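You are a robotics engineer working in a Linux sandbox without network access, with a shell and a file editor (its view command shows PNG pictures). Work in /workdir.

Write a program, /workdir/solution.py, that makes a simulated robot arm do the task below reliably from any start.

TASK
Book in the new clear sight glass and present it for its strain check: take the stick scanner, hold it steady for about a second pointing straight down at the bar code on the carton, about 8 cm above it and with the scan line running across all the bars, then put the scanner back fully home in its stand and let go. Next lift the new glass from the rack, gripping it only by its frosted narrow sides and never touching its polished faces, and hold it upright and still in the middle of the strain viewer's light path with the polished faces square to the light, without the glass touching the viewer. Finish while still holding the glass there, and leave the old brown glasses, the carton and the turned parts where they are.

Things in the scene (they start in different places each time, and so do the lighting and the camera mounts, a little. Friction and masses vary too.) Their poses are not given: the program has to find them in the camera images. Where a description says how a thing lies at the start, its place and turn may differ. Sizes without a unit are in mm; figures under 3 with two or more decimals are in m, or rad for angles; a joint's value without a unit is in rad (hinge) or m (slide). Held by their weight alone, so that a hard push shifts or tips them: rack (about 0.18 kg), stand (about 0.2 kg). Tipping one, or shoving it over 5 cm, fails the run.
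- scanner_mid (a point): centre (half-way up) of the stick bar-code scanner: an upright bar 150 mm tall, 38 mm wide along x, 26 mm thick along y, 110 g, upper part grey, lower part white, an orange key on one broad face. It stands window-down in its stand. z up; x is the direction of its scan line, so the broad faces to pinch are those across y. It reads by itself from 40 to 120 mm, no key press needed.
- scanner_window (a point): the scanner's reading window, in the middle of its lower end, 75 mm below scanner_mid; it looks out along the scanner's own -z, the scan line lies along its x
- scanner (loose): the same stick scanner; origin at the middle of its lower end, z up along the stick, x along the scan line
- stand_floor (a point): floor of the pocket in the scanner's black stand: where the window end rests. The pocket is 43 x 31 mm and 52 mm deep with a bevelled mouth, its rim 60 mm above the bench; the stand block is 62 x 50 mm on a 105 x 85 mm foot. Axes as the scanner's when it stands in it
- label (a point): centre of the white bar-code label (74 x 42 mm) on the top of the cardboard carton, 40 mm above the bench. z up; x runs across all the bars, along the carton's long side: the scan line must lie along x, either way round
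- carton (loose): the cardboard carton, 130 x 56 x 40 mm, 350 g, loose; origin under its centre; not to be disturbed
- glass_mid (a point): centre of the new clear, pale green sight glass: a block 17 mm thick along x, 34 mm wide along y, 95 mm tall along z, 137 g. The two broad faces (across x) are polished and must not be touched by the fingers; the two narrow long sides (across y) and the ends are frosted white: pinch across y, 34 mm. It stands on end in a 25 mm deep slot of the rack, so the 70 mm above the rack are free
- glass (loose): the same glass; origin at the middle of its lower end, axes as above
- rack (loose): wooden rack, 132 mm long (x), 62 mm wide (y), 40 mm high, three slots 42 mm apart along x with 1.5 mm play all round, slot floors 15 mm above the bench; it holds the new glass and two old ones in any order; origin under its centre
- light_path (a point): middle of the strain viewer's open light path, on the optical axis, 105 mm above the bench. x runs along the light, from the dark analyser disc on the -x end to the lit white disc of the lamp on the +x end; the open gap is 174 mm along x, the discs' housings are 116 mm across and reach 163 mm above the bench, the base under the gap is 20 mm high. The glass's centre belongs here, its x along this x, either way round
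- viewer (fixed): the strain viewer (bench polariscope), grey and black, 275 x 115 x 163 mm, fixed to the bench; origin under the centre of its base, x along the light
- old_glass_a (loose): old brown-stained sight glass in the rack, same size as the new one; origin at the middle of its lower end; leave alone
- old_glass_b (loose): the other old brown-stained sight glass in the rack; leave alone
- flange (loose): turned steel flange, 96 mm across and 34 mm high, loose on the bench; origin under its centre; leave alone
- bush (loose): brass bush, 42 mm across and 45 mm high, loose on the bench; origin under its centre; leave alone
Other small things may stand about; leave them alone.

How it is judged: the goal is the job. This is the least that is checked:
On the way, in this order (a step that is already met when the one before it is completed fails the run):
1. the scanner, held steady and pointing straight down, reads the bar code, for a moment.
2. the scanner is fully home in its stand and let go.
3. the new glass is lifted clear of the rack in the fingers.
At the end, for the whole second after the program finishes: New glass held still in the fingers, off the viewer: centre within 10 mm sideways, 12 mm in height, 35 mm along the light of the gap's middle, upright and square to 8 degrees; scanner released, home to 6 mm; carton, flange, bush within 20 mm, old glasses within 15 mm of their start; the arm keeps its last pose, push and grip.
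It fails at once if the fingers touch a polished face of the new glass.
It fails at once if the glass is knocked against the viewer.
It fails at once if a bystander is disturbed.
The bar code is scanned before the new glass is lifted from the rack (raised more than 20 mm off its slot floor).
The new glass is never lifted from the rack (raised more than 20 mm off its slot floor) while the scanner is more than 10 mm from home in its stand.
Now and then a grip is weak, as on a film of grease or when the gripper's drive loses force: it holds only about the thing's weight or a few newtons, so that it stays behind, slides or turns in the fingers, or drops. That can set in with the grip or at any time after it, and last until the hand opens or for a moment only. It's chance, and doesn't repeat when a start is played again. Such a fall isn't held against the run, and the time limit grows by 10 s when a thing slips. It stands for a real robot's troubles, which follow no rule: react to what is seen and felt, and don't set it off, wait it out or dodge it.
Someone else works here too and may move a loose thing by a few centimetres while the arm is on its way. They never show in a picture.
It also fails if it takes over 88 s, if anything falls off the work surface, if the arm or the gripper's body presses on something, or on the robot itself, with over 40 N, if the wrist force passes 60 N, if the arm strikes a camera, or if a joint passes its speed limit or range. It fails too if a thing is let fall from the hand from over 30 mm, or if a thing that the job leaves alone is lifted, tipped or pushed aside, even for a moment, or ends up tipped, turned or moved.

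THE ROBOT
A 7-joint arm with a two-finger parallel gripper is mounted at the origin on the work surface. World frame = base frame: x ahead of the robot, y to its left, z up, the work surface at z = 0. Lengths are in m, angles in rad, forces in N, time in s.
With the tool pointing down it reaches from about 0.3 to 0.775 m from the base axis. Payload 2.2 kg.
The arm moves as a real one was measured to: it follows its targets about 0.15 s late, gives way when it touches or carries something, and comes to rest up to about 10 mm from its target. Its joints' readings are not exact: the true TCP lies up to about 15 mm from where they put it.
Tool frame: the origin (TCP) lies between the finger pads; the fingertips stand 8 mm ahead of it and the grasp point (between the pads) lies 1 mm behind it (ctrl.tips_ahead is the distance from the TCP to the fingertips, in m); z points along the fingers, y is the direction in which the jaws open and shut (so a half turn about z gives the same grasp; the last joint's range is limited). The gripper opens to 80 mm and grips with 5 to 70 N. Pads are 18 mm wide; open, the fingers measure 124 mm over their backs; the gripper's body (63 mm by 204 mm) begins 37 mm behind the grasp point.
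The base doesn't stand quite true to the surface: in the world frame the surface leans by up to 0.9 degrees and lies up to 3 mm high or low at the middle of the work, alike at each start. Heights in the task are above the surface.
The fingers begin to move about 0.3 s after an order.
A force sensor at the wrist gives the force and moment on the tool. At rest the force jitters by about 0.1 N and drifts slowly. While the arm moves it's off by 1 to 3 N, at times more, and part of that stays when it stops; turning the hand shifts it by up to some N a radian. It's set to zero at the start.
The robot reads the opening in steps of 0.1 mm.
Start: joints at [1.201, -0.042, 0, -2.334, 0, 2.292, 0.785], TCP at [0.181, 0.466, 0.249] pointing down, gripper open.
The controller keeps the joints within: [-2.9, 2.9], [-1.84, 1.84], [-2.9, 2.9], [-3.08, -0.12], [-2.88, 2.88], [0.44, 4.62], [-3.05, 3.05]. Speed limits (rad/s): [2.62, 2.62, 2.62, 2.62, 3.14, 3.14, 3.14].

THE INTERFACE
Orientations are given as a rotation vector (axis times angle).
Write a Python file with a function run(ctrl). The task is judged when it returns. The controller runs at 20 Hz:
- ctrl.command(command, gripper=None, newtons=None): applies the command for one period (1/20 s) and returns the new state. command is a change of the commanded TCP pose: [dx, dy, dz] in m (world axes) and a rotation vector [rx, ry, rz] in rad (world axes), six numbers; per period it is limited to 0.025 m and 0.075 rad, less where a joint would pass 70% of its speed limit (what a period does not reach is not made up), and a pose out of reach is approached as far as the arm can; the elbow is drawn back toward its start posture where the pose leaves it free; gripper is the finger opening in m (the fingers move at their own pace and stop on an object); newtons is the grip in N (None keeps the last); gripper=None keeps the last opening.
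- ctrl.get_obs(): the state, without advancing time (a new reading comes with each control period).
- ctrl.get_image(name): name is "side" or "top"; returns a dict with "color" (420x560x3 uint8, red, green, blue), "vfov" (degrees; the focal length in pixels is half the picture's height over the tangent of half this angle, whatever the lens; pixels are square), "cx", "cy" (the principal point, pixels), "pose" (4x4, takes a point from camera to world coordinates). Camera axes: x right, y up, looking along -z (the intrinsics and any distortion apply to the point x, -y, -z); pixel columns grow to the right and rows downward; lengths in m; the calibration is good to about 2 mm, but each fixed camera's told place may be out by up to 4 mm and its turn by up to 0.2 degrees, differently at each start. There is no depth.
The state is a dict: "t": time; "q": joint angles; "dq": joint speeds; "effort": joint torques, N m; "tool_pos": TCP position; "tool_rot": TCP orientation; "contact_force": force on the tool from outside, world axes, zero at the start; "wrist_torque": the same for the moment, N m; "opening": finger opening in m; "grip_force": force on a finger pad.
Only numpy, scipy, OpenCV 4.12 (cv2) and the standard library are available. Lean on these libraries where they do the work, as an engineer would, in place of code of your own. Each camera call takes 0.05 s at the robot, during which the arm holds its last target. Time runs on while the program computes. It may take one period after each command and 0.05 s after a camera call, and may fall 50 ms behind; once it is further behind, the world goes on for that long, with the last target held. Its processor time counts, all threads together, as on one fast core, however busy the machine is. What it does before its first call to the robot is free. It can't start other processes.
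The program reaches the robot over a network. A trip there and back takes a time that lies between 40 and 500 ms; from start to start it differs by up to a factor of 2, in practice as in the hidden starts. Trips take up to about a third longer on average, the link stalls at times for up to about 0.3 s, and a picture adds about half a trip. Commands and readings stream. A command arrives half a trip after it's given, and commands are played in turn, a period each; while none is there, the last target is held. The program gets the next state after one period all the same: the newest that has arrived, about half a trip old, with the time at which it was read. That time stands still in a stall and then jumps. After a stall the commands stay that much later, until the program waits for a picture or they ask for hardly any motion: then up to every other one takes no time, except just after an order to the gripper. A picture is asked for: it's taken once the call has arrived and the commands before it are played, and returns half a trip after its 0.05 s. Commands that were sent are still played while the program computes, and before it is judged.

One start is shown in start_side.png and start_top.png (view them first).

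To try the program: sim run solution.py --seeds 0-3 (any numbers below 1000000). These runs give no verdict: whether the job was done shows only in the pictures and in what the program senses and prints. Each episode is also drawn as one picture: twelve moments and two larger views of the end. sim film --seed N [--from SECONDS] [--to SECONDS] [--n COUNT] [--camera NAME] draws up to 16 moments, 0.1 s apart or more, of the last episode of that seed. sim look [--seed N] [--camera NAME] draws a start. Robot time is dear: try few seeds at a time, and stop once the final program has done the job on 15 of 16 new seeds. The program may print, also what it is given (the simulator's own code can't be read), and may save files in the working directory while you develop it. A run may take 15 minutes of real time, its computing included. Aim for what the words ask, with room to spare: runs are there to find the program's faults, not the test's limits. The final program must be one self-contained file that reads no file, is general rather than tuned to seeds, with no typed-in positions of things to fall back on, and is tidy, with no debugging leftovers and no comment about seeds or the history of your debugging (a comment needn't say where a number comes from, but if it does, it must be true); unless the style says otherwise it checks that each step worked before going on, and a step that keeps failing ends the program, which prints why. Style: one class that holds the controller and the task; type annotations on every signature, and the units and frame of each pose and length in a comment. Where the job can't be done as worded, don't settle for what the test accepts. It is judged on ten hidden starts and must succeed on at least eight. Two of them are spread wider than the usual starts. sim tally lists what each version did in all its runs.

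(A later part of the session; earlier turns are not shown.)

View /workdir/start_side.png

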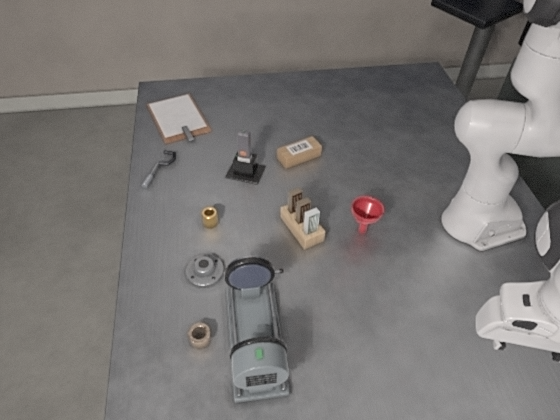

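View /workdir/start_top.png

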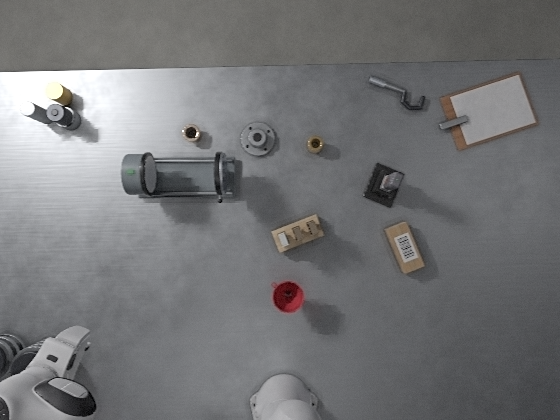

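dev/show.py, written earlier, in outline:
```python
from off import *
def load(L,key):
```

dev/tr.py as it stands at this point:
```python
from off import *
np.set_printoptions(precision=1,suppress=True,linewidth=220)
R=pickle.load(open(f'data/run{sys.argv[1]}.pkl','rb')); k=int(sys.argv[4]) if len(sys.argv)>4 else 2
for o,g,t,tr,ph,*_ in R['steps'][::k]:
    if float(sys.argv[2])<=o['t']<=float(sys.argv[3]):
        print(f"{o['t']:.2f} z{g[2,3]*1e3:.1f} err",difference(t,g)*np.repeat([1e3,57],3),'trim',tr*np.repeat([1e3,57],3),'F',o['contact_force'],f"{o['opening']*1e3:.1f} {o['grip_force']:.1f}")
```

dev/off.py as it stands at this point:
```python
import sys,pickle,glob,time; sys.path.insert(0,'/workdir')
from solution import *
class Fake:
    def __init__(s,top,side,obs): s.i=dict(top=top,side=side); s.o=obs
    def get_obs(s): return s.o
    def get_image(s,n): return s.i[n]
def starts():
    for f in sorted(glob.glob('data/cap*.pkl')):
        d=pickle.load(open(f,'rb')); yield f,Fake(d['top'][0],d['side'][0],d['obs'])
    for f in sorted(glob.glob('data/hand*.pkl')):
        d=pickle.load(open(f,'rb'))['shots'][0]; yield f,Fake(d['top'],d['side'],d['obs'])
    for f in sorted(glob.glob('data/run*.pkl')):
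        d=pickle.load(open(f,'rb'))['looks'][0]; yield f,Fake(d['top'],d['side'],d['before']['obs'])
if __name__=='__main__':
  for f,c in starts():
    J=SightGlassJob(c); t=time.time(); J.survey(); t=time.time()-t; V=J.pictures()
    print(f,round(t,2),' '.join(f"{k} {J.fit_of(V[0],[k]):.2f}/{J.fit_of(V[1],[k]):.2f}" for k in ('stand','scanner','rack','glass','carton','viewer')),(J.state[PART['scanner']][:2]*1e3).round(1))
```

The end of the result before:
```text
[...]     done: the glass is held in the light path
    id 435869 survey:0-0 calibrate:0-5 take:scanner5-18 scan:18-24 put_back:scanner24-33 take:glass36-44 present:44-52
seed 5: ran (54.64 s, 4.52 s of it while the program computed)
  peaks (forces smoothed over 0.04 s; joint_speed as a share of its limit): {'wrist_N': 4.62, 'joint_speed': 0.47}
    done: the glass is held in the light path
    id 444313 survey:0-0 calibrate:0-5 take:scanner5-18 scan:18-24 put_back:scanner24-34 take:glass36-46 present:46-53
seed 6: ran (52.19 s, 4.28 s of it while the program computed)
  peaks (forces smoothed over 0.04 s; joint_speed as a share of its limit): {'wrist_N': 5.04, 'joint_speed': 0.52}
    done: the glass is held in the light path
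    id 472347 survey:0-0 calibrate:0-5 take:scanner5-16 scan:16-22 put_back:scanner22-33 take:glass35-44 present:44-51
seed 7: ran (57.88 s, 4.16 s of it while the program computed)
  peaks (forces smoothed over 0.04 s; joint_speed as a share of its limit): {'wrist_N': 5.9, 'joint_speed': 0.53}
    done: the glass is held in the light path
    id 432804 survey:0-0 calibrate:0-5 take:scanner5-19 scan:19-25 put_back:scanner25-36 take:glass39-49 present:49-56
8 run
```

```bash
cd /workdir; export OMP_NUM_THREADS=1; cat > dev/summ.py <<'E'
from show import *
import os
fs=sorted(glob.glob('data/run*.pkl'),key=os.path.getmtime)[-int(sys.argv[1]):]; T=[]
for f in fs:
    R=pickle.load(open(f,'rb')); Ls=R['looks']; J0=load(Ls[0],'after'); J=load(Ls[-1],'after'); S=R['steps']
    rel=np.linalg.inv(J.where('viewer'))@J.where('glass')@pose((0,0,.0475))
    # lateral deviation while in the holders
    dev={}
    for o,g,t,tr,ph,_ in S:
        if o['grip_force']>1 and ((ph=='take:glass' and t[2,3]<.115) or (ph in('take:scanner','put_back:scanner') and t[2,3]<.188)): dev[ph]=max(dev.get(ph,0),np.linalg.norm(difference(g,t)[:2])*1e3)
    G=[o['grip_force'] for o,*_ in S if o['grip_force']>0]
    print(f[8:14],'moved',{k:(np.linalg.norm(J.where(k)[:2,3]-J0.where(k)[:2,3])*1e3).round(1).item() for k in ('stand','rack','carton')},'dev',np.array(list(dev.values())),'final',(rel[:3,3]-[0,0,.105])*1e3,rel[[0,1,0],[2,2,1]]*57,'grip',np.percentile(G,[3,50]))
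    print('    held fit',[f"{K.fit_of(make_view('side',L['side'],K.obs),[K.held]):.2f}" for L in Ls for K in [load(L,'after')] if L['before']['held'] and K.held], [ (np.linalg.inv(K.where('hand'))@K.where(K.held))[[0,2],3].round(4).__mul__(1e3).round(0).tolist() for L in Ls for K in [load(L,'after')] if L['before']['held'] and K.held])
    pick=[[L for L in Ls if L['phase']=='look:carton'][-1],[L for L in Ls if L['phase']=='look:stand'][-1],[L for L in Ls if L['phase']=='look:rack'][-1],Ls[-1]] if any(L['phase']=='look:rack' for L in Ls) else Ls[-4:]
    T.append(np.vstack([draw(K,L,'side',K.where('hand')[:3,3]-[0,0,.08],42,3) for L in pick for K in [load(L,'after')]]))
while len(T)%8: T.append(T[0]*0)
cv2.imwrite('data/z.png',np.vstack([np.hstack(T[i:i+8]) for i in range(0,len(T),8)]))
E
python3 dev/summ.py 8; python3 dev/tr.py 432804 5 19 4
```

View /workdir/data/z.png

```text
435282 moved {'stand': 2.2, 'rack': 2.1, 'carton': 4.7} dev [2.8 0.6 1.9] final [-0.1  0.3 -0.7] [ 0.2 -0.1  0. ] grip [39.7 39.7]
    held fit ['0.88', '0.74', '0.78', '0.89', '0.64', '0.39', '0.39'] [[-0.0, 125.0], [-0.0, 125.0], [-0.0, 125.0], [-0.0, 126.0], [2.0, 73.0], [2.0, 74.0], [2.0, 74.0]]
450619 moved {'stand': 1.5, 'rack': 2.6, 'carton': 2.4} dev [1.5 1.  0.9] final [-0.3  0.5  0.7] [ 0.1 -0.1  0.1] grip [39.6 39.6]
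    held fit ['0.90', '0.95', '0.94', '0.90', '0.73', '0.73', '0.73'] [[2.0, 123.0], [2.0, 122.0], [2.0, 121.0], [2.0, 122.0], [1.0, 73.0], [1.0, 72.0], [1.0, 72.0]]
458158 moved {'stand': 0.1, 'rack': 0.3, 'carton': 0.5} dev [1.7 4.2 2.1] final [-0.3  0.8  0.2] [ 0.1 -0.1  0. ] grip [39.7 39.7]
    held fit ['0.93', '0.80', '0.82', '0.94', '0.70', '0.79', '0.77'] [[0.0, 123.0], [-0.0, 123.0], [-1.0, 122.0], [-0.0, 123.0], [2.0, 73.0], [2.0, 72.0], [2.0, 72.0]]
444916 moved {'stand': 5.0, 'rack': 6.2, 'carton': 5.2} dev [1.6 3.9 0.9] final [-0.8  0.3  1.2] [ 0.1 -0.  -0. ] grip [40. 40.]
    held fit ['0.96', '0.80', '0.82', '0.93', '0.70', '0.79', '0.81'] [[-0.0, 124.0], [0.0, 123.0], [0.0, 122.0], [0.0, 123.0], [2.0, 72.0], [1.0, 72.0], [1.0, 71.0]]
444313 moved {'stand': 0.9, 'rack': 1.4, 'carton': 2.1} dev [1.5 3.1 1.5] final [-0.7  0.4 -0.2] [ 0.2 -0.1  0. ] grip [39.9 39.9]
    held fit ['0.85', '0.74', '0.71', '0.89', '0.70', '0.71', '0.71'] [[0.0, 124.0], [1.0, 124.0], [0.0, 124.0], [1.0, 123.0], [1.0, 72.0], [1.0, 71.0], [1.0, 71.0]]
435869 moved {'stand': 2.3, 'rack': 2.0, 'carton': 2.8} dev [1.9 4.  2. ] final [-0.9  0.7  1.2] [ 0.2 -0.2 -0. ] grip [39.9 39.9]
    held fit ['0.86', '0.86', '0.85', '0.87', '0.70', '0.75', '0.74'] [[0.0, 123.0], [1.0, 123.0], [1.0, 123.0], [1.0, 123.0], [3.0, 73.0], [2.0, 72.0], [1.0, 72.0]]
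472347 moved {'stand': 2.6, 'rack': 1.2, 'carton': 1.0} dev [3.3 0.6 1.9] final [-1.   0.3 -0.4] [-0.1 -0.1  0. ] grip [21.1 39.9]
    held fit ['0.85', '0.73', '0.73', '0.89', '0.69', '0.58', '0.60'] [[1.0, 123.0], [0.0, 123.0], [0.0, 122.0], [0.0, 123.0], [4.0, 72.0], [4.0, 72.0], [4.0, 72.0]]
432804 moved {'stand': 3.2, 'rack': 0.8, 'carton': 0.9} dev [3.  4.3 1.4] final [-0.9  0.4  0.8] [ 0.2 -0.1 -0.1] grip [39.9 40. ]
    held fit ['0.91', '0.89', '0.90', '0.91', '0.60', '0.69', '0.68'] [[1.0, 124.0], [0.0, 122.0], [-0.0, 122.0], [0.0, 122.0], [2.0, 72.0], [1.0, 72.0], [1.0, 71.0]]
5.08 z210.0 err [ 2.3 -0.  -0.1  0.1  0.  -0.1] trim [0. 0. 0. 0. 0. 0.] F [-0.4  0.7  0.3] 75.0 0.0
5.28 z210.0 err [ 2.9  0.1 -0.9  0.1  0.1  0.2] trim [0. 0. 0. 0. 0. 0.] F [-0.6 -0.  -0.1] 75.0 0.0
5.79 z209.8 err [ 1.9  4.2 -6.1  0.2  0.4  2. ] trim [0. 0. 0. 0. 0. 0.] F [-0.5  0.5 -0. ] 75.0 0.0
5.99 z209.1 err [ 2.2  6.4  1.4  0.2 -0.2  5. ] trim [0. 0. 0. 0. 0. 0.] F [-0.7 -0.1  0.5] 75.0 0.0
6.19 z207.8 err [ 0.5 10.3  2.6  0.4 -0.2  8.7] trim [0. 0. 0. 0. 0. 0.] F [-0.2  0.4  0.1] 75.0 0.0
6.39 z206.2 err [-2.2 15.8  2.9  0.4 -0.1 12.3] trim [0. 0. 0. 0. 0. 0.] F [0.2 0.4 0. ] 75.0 0.0
6.59 z204.3 err [-3.3 19.3  3.8  0.2 -0.1 15.3] trim [0. 0. 0. 0. 0. 0.] F [ 0.2  0.2 -0.1] 75.0 0.0
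6.79 z202.2 err [-2.7 23.9  4.7 -0.2 -0.1 17.4] trim [0. 0. 0. 0. 0. 0.] F [-0.5 -0.9  0.4] 75.0 0.0
6.99 z200.0 err [-2.7 25.7  4.9 -0.5  0.  18.6] trim [0. 0. 0. 0. 0. 0.] F [-0.4 -0.4  0.7] 75.0 0.0
7.19 z197.9 err [-3.2 24.9  4.9 -0.6  0.  18.7] trim [0. 0. 0. 0. 0. 0.] F [-0.  -0.4  0.3] 75.0 0.0
7.39 z195.8 err [-3.4 23.9  4.9 -0.7  0.  18. ] trim [0. 0. 0. 0. 0. 0.] F [ 0.1  0.2 -1.8] 75.0 0.0
7.59 z194.0 err [-3.4 21.6  4.6 -0.7  0.1 16.4] trim [0. 0. 0. 0. 0. 0.] F [0.4 0.5 0.6] 75.0 0.0
7.79 z192.4 err [-3.2 18.2  4.2 -0.7  0.1 13.9] trim [0. 0. 0. 0. 0. 0.] F [ 0.9 -0.3 -0.7] 75.0 0.0
7.99 z191.3 err [-2.9 13.2  3.6 -0.7  0.1 10.6] trim [0. 0. 0. 0. 0. 0.] F [-0.5 -0.9  2. ] 75.0 0.0
8.19 z190.7 err [-2.7  6.4  3.1 -0.9  0.2  6.4] trim [0. 0. 0. 0. 0. 0.] F [-0.4 -0.1 -0.4] 75.0 0.0
8.39 z190.6 err [-1.4  0.6  2.1 -0.8  0.2  1.8] trim [0. 0. 0. 0. 0. 0.] F [-0.5 -0.1 -0.9] 75.0 0.0
8.59 z190.6 err [ 0.2  0.5  1.3 -0.3 -0.1  0.1] trim [0. 0. 0. 0. 0. 0.] F [-0.   0.   0.4] 75.0 0.0
9.27 z186.9 err [ 1.9  2.6  4.3  0.9 -0.5 -0.1] trim [-154.7   72.8 -236.8   -3.    -7.3   -0.2] F [-0.1 -0.2 -0.3] 75.0 0.0
9.47 z173.4 err [-0.1  1.4 14.3  0.6 -0.3  0.1] trim [-368.4  118.6 -707.8   -7.8  -24.6    0.4] F [-0.5 -0.8 -0.3] 75.0 0.0
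9.67 z156.0 err [-2.2  1.1 19.2  0.4 -0.1  0.3] trim [-369.4  163.6 -915.1   -1.2  -34.9    2.9] F [-0.4  0.3  0.4] 75.0 0.0
9.87 z141.0 err [-2.5  0.9 15.7  0.2  0.   0.6] trim [-290.8  198.1 -987.3   16.5  -38.5    8.2] F [ 0.4  0.5 -0.4] 75.0 0.0
10.07 z134.6 err [-1.8  0.3  6.   0.   0.1  0.8] trim [ -226.1   206.3 -1015.1    34.2   -36.9    13.5] F [-0.2 -0.7 -1.1] 75.0 0.0
10.27 z134.6 err [-0.5  0.  -0.8 -0.1  0.1  0.7] trim [ -185.6   201.9 -1028.9    45.9   -32.5    16.8] F [-0.1 -0.2 -0.5] 75.0 0.0
10.47 z134.6 err [ 2.4 -0.9  1.1 -0.2 -0.2  0.5] trim [ -194.4   199.4 -1053.1    45.9   -30.3    16.7] F [ 0.2 -0.4 -0.1] 75.0 0.0
10.67 z134.6 err [ 2.3 -1.2  0.7 -0.1 -0.2  0.4] trim [ -226.4   380.7 -1101.6    24.8   -27.8     9.4] F [-0.3 -0.1  0. ] 75.0 0.0
10.87 z134.6 err [ 2.  -1.3  0.  -0.1 -0.1  0.2] trim [ -199.9   491.2 -1101.2     4.8   -26.3     2.9] F [-0.2 -0.3  0.1] 75.0 0.0
11.07 z134.6 err [ 1.7 -1.1 -0.7 -0.   0.   0.1] trim [ -151.8   491.7 -1082.1   -10.6   -25.5    -1.7] F [-0.1 -0.  -0.2] 75.0 0.0
11.27 z134.6 err [ 1.4 -1.  -1.3  0.   0.1 -0. ] trim [ -104.4   376.7 -1061.5   -20.8   -25.3    -4.1] F [-0.2 -0.4  0.2] 75.0 0.0
12.20 z134.4 err [ 1.1 -1.1 -1.8  0.1  0.2 -0.1] trim [  -92.1   332.8 -1055.6   -22.7   -25.3    -4.5] F [ 0.2 -0.5  0. ] 75.0 0.0
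12.40 z134.4 err [ 0.5 -0.4 -2.5  0.1  0.3 -0.1] trim [  -92.1   332.8 -1055.6   -22.7   -25.3    -4.5] F [-0.1 -0.3 -0.4] 75.0 0.0
12.60 z134.4 err [ 0.3 -0.7  0.3  0.1  0.1 -0.1] trim [  -92.1   332.8 -1055.6   -22.7   -25.3    -4.5] F [ 0.1 -0.5 -0.4] 75.0 0.0
12.80 z134.4 err [-0.7  0.  -0.5  0.1  0.3 -0.1] trim [ -17.2  339.7 -985.1  -27.7  -25.5   -2.9] F [-0.  -0.3 -0.1] 75.0 0.0
13.00 z134.4 err [-1.2  0.5 -1.2  0.2  0.3 -0.1] trim [  18.1  200.4 -957.8  -21.   -25.6    2.9] F [ 0.1 -0.3  0. ] 75.0 0.0
13.20 z134.4 err [-1.   0.6 -1.4  0.2  0.3 -0. ] trim [  18.7  -39.5 -965.1   -8.6  -25.6   11. ] F [-0.1 -0.4 -0.1] 75.0 0.0
13.40 z134.4 err [-0.6  0.4 -1.3  0.1  0.2  0. ] trim [   0.5 -288.  -990.7    3.3  -25.6   18.2] F [-0.3 -0.5 -0. ] 75.0 0.0
13.60 z134.4 err [-0.4  0.3 -1.2  0.1  0.2  0. ] trim [  -15.5  -515.2 -1013.9    12.8   -25.5    23.2] F [-0.  -0.5 -0.1] 75.0 0.0
13.80 z134.4 err [-0.2  0.1 -1.   0.1  0.2  0. ] trim [  -25.7  -712.1 -1036.     19.6   -25.6    27.3] F [-0.1 -0.3 -0. ] 75.0 0.0
14.00 z134.4 err [-0.3 -0.  -1.1  0.1  0.2 -0. ] trim [  -21.5  -887.1 -1046.1    24.3   -25.7    30.7] F [-0.2 -0.4 -0.2] 75.0 0.0
14.20 z134.4 err [-0.3 -0.1 -1.2  0.1  0.2 -0. ] trim [    4.7 -1078.7 -1034.2    29.7   -25.8    34.4] F [-0.1 -0.4 -0.1] 75.0 0.0
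14.40 z134.4 err [ 0.  -0.2 -1.1  0.   0.1 -0. ] trim [   32.3 -1276.9 -1017.8    35.1   -25.7    37.8] F [ 0.  -0.4  0. ] 75.0 0.0
14.60 z134.4 err [ 0.1 -0.1 -1.2  0.   0.1 -0. ] trim [   43.6 -1366.6 -1010.7    37.    -25.7    38.9] F [-0.3 -0.4 -0.2] 75.0 0.0
14.80 z134.4 err [ 0.1 -0.  -1.1  0.1  0.1 -0. ] trim [   43.6 -1366.6 -1010.7    37.    -25.7    38.9] F [-0.1 -0.5 -0. ] 75.0 0.0
15.00 z134.4 err [ 0.1 -0.1 -1.1  0.1  0.1 -0. ] trim [   43.6 -1366.6 -1010.7    37.    -25.7    38.9] F [-0.2 -0.4 -0.2] 61.7 0.0
15.20 z134.4 err [ 0.1 -0.1 -1.1  0.1  0.1 -0. ] trim [   43.6 -1366.6 -1010.7    37.    -25.7    38.9] F [-0.  -0.4 -0.2] 41.8 0.0
15.40 z134.4 err [ 0.1 -0.  -1.   0.1  0.1 -0. ] trim [   43.6 -1366.6 -1010.7    37.    -25.7    38.9] F [-0.2 -0.4 -0.2] 25.8 40.0
15.60 z134.5 err [ 0.1 -0.  -1.1  0.1  0.1 -0. ] trim [   43.6 -1366.6 -1010.7    37.    -25.7    38.9] F [-0.3 -0.5 -0.3] 25.8 40.0
15.80 z136.8 err [ 0.2 -0.1 -3.1  0.1  0.1 -0. ] trim [   43.8 -1386.1 -1016.9    35.6   -26.     40.6] F [ 0.1 -0.6 -2.3] 25.8 40.0
16.00 z141.8 err [ 2.  -0.9 -1.5 -0.1 -0.5  0. ] trim [   44.4 -1384.9 -1028.4    31.7   -26.5    39.7] F [-1.3  0.3 -0.7] 25.8 40.0
16.20 z148.6 err [ 2.8 -1.2 -5.1 -0.3 -0.7  0. ] trim [   55.9 -1301.5 -1045.3    18.4   -27.7    28.1] F [-0.5 -0.3 -1.9] 25.8 40.0
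16.40 z156.7 err [ 2.6 -0.9 -7.7 -0.2 -0.7  0. ] trim [   61.9 -1185.4 -1068.9     1.7   -29.     12.2] F [-0.5 -0.8 -1.3] 25.8 40.0
16.60 z165.4 err [ 2.2 -0.5 -7.4 -0.2 -0.7  0. ] trim [   44.4 -1070.8 -1117.9   -13.1   -30.6    -3.4] F [-0.1 -0.6 -1.2] 25.8 40.0
16.80 z174.1 err [ 1.3 -0.1 -7.3 -0.1 -0.5  0. ] trim [    1.9  -969.3 -1199.2   -23.7   -32.8   -16.8] F [ 0.6 -0.4 -1.1] 25.8 40.0
17.00 z181.9 err [ 0.5  0.2 -6.5  0.  -0.3  0. ] trim [  -34.6  -897.9 -1280.4   -28.7   -35.3   -25.5] F [-0.3 -0.7 -1.2] 25.8 40.0
17.20 z188.4 err [-0.1  0.3 -4.7  0.1 -0.2  0. ] trim [  -52.7  -855.  -1347.2   -29.2   -38.    -29.8] F [ 0.3 -0.5 -0.5] 25.8 40.0
17.40 z192.7 err [-0.5  0.4 -2.   0.1 -0.1 -0. ] trim [  -55.3  -832.3 -1398.6   -26.5   -40.7   -30.9] F [-0.5 -0.6 -0.9] 25.8 40.0
17.60 z194.4 err [-0.8  0.4  1.4  0.1 -0.  -0. ] trim [  -46.4  -821.6 -1400.    -21.9   -43.2   -29.9] F [-0.2 -0.6 -1.2] 25.8 40.0
17.80 z194.4 err [-0.8  0.4  3.6  0.1  0.  -0. ] trim [  -33.4  -817.1 -1400.    -16.2   -45.4   -27.7] F [-0.5 -0.2 -1.4] 25.8 40.0
18.00 z210.2 err [ -0.9   0.3 -12.6   0.1   0.1  -0. ] trim [  -29.9  -816.9 -1400.    -14.8   -45.9   -27.1] F [ 0.  -0.3 -1. ] 25.8 40.0
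18.20 z239.5 err [  0.4  -0.1 -35.8   0.   -0.   -0. ] trim [  -29.9  -816.9 -1400.    -14.8   -45.9   -27.1] F [ 0.5 -0.7 -2.4] 25.8 40.0
18.40 z255.3 err [  2.3  -0.6 -22.2   0.   -0.3   0. ] trim [  -29.9  -816.9 -1400.    -14.8   -45.9   -27.1] F [ 0.4  0.  -0.8] 25.8 40.0
18.60 z255.3 err [ 0.3  0.3  5.9  0.1 -0.3  0. ] trim [  -29.9  -816.9 -1400.    -14.8   -45.9   -27.1] F [ 0.1 -0.5 -0.6] 25.8 40.0
18.80 z255.3 err [-1.7  1.   7.9  0.3 -0.1  0. ] trim [  -29.9  -816.9 -1400.    -14.8   -45.9   -27.1] F [ 0.3 -0.1 -0.4] 25.8 40.0
```

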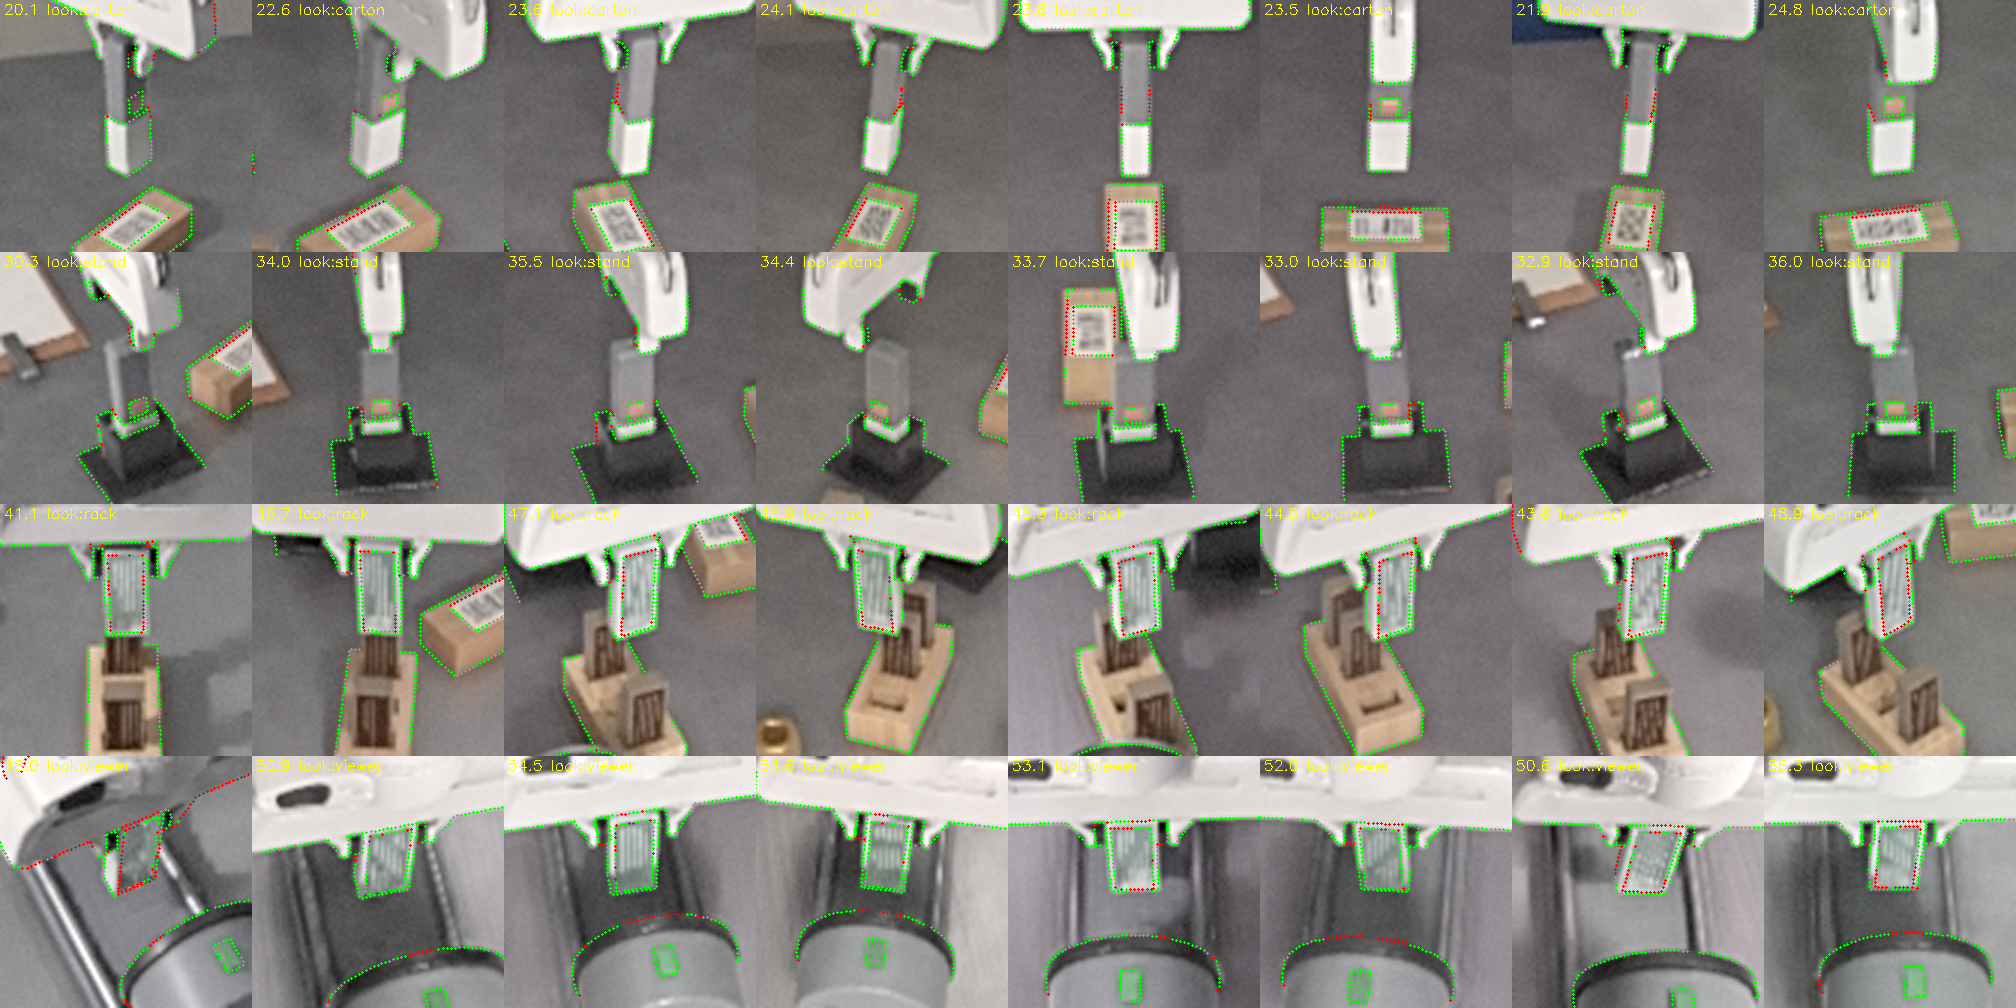

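```bash
cd /workdir; export OMP_NUM_THREADS=1; cat > dev/gf.py <<'E'
from off import *
np.set_printoptions(precision=1,suppress=True,linewidth=220)
for f in sys.argv[1:]:
  R=pickle.load(open(f,'rb')); last=0; print(f)
  for o,g,t,tr,ph,_ in R['steps']:
    if abs(o['grip_force']-last)>.8: print('  ',round(o['t'],2),ph,round(o['grip_force'],1),round(o['opening']*1e3,1),o['contact_force'],round(t[2,3],3)); last=o['grip_force']
E
python3 dev/gf.py data/run472347.pkl data/run458158.pkl; python3 dev/tr.py 432804 28 35 3 | cut -c1-60,110-; sim tally
```

```text
data/run472347.pkl
   12.38 take:scanner 39.9 25.8 [ 0.3 -0.2  0.4] 0.135
   30.97 put_back:scanner 0.0 31.9 [-0.  -0.2  0.3] 0.135
   40.87 take:glass 39.9 33.8 [-0.2  0.4  0.1] 0.086
   40.97 take:glass 24.6 33.9 [ 0.4  0.1 -0.7] 0.086
   41.01 take:glass 21.7 33.9 [ 0.5  0.3 -0.4] 0.086
data/run458158.pkl
   13.07 take:scanner 8.0 26.1 [-0.  -0.5 -0.4] 0.134
   13.12 take:scanner 39.7 25.9 [-0.3 -0.   0.4] 0.134
   33.53 put_back:scanner 3.1 26.3 [ 0.1 -0.2  0.5] 0.134
   33.58 put_back:scanner 0.0 29.3 [ 0.1 -0.1 -0.2] 0.134
   44.31 take:glass 39.9 33.8 [0.1 0.2 0.4] 0.087
28.02 z203.7 err [ 2.5 -1.8  1.8  0.4 -0.7 -0.1] trim [  534.1 -0.5 -0.9] 25.8 40.0
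28.18 z203.7 err [ 2.5 -1.5  2.3  0.4 -0.7 -0. ] trim [  674.3 -0.5 -1. ] 25.8 40.0
28.32 z203.7 err [ 2.  -0.8  1.5  0.4 -0.6  0. ] trim [  785.  -0.5 -1.1] 25.8 40.0
29.02 z202.6 err [ 0.9 -0.4  1.1  0.3 -0.3 -0. ] trim [  850.1 -0.3 -1.2] 25.8 40.0
29.18 z192.5 err [-0.1  0.2 10.8  0.3 -0.5 -0.1] trim [  908.2 -0.5 -0.7] 25.8 40.0
29.32 z188.6 err [-3.2  1.9  9.4  0.5 -0.  -0.1] trim [  965.3 -0.2 -0.1] 25.8 40.0
29.48 z188.6 err [-3.9  2.4  0.3  0.6  0.3 -0.1] trim [  993.1  0.2 -0.9] 25.8 40.0
29.62 z188.6 err [-2.8  2.  -2.3  0.6  0.3 -0.1] trim [  995.6 -0.8 -1.1] 25.8 40.0
29.77 z188.6 err [-1.2  1.4 -0.5  0.4  0.1 -0. ] trim [  983.1 -0.5 -1.1] 25.8 40.0
29.93 z188.6 err [-0.4  1.1  0.4  0.3  0.  -0. ] trim [  951.4 -0.5 -1.2] 25.8 40.0
30.07 z188.6 err [-0.1  1.   0.8  0.3  0.  -0. ] trim [  903.1 -0.3 -1.1] 25.8 40.0
30.23 z188.6 err [-0.1  0.9  0.8  0.2  0.  -0. ] trim [  851.4 -0.1 -1.1] 25.8 40.0
30.38 z188.6 err [ 0.   0.8  0.8  0.2  0.  -0. ] trim [  799.4 -0.5 -1.2] 25.8 40.0
30.52 z188.6 err [ 0.   0.7  0.9  0.2  0.  -0. ] trim [  748.2 -0.2 -1.2] 25.8 40.0
30.68 z188.6 err [-0.   0.7  0.8  0.1  0.  -0. ] trim [  699.3 -0.3 -1.2] 25.8 40.0
30.82 z188.6 err [-0.1  0.6  0.7  0.1  0.  -0. ] trim [  653.3 -0.4 -1.1] 25.8 40.0
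30.98 z188.6 err [-0.2  0.6  0.6  0.1  0.  -0. ] trim [  611.3 -0.2 -1.5] 25.8 40.0
31.12 z188.6 err [-0.2  0.5  0.6  0.1  0.1 -0. ] trim [  573.3 -0.4 -1.1] 25.8 40.0
31.27 z188.6 err [-0.2  0.5  0.6  0.   0.1 -0. ] trim [  539.3 -0.4 -1.2] 25.8 40.0
31.43 z187.4 err [-0.3  0.4  1.8  0.   0.1 -0. ] trim [  509.4 -0.4 -1. ] 25.8 40.0
31.57 z183.9 err [-0.2  0.3  4.  -0.   0.  -0. ] trim [  484.2 -0.4 -1.1] 25.8 40.0
31.73 z178.7 err [-0.3  0.2  5.9 -0.  -0.  -0. ] trim [  466.3 -0.3 -1. ] 25.8 40.0
31.88 z172.3 err [-0.4  0.2  7.9 -0.  -0.  -0. ] trim [  455.3 -0.3 -1.6] 25.8 40.0
32.02 z165.0 err [-0.5  0.3  9.2 -0.   0.  -0. ] trim [  447.3 -0.4 -1. ] 25.8 40.0
32.17 z157.3 err [-0.5  0.2  9.7 -0.   0.  -0. ] trim [  441.7  0.1 -1.6] 25.8 40.0
32.33 z149.7 err [-0.5  0.2  9.6 -0.   0.  -0. ] trim [  439.8 -0.3 -1.5] 25.8 40.0
32.48 z142.7 err [-0.4  0.2  8.9 -0.   0.  -0. ] trim [  435.1  0.5 -0.5] 25.8 40.0
32.62 z136.6 err [-0.3  0.2  7.5 -0.   0.  -0. ] trim [  430.8 -0.8 -1.1] 25.8 40.0
32.77 z131.9 err [-0.1  0.1  5.6 -0.1  0.  -0. ] trim [  423.5 -0.8 -1.4] 25.8 40.0
32.92 z129.2 err [ 0.4 -0.1  3.8 -0.1 -0.1 -0. ] trim [  412.7 -0.8  0.2] 25.8 40.0
33.08 z128.6 err [ 0.7 -0.1  4.2 -0.2 -0.2  0. ] trim [  393.7  0.2  3.3] 25.8 40.0
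33.23 z132.8 err [ 0.  0. -0. -0.  0.  0.] trim [  382.    71  3.5] 25.8 40.0
33.38 z132.8 err [ 0.1  0.   0.1 -0.  -0.   0. ] trim [  382.1 -0.3 -0.1] 25.8 40.0
33.52 z132.8 err [ 0.2  0.1  0.1 -0.1  0.   0. ] trim [  382.2 -0.3 -0.1] 25.8 40.0
33.67 z132.8 err [ 0.2  0.1  0.1 -0.1  0.   0. ] trim [  382.3 -0.2 -0.2] 25.8 40.0
33.83 z132.8 err [ 0.2  0.1  0.1 -0.1  0.   0. ] trim [  382.1 -0.2 -0.1] 25.8 40.0
33.98 z132.8 err [ 0.2  0.1  0.1 -0.1  0.   0. ] trim [  382.2 -0.3 -0.3] 25.8 40.0
34.12 z132.8 err [ 0.2  0.1  0.1 -0.1  0.   0. ] trim [  382.2 -0.4  0.1] 29.9 0.0
34.27 z132.8 err [ 0.1 -0.   0.1 -0.1  0.   0. ] trim [  382.2 -0.4  0.1] 44.0 0.0
34.42 z132.8 err [ 0.1 -0.   0.1 -0.1  0.   0. ] trim [  382.2 -0.4 -0. ] 58.9 0.0
34.58 z132.8 err [ 0.1 -0.   0.1 -0.1  0.   0. ] trim [  382.2 -0.4 -0.1] 72.8 0.0
34.73 z132.8 err [ 0.1 -0.   0.1 -0.1  0.   0. ] trim [  382.3 -0.2 -0.1] 74.9 0.0
34.88 z134.2 err [ 0.1 -0.  -1.3 -0.1  0.   0. ] trim [  382.1 -0.3 -0.1] 75.0 0.0
version 1, dev/cap.py: 14 runs, on seeds 0-13; peak wrist force 0 N, highest fall 0 mm, largest shift of a thing to be left alone 0 mm
version 2, dev/hand.py: 2 runs, on seeds 1-2; peak wrist force 4 N, highest fall 0 mm, largest shift of a thing to be left alone 0 mm
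version 3, dev/hand.py: 5 runs, on seeds 20-24; peak wrist force 3 N, highest fall 0 mm, largest shift of a thing to be left alone 0 mm
version 4, dev/dev_solution.py: 2 runs, on seeds 0-1; peak wrist force 4 N, highest fall 0 mm, largest shift of a thing to be left alone 9 mm
version 5, dev/dev_solution.py: 8 runs, on seeds 0-7; peak wrist force 6 N, highest fall 0 mm, largest shift of a thing to be left alone 0 mm
The program as it stands hasn't run.
```

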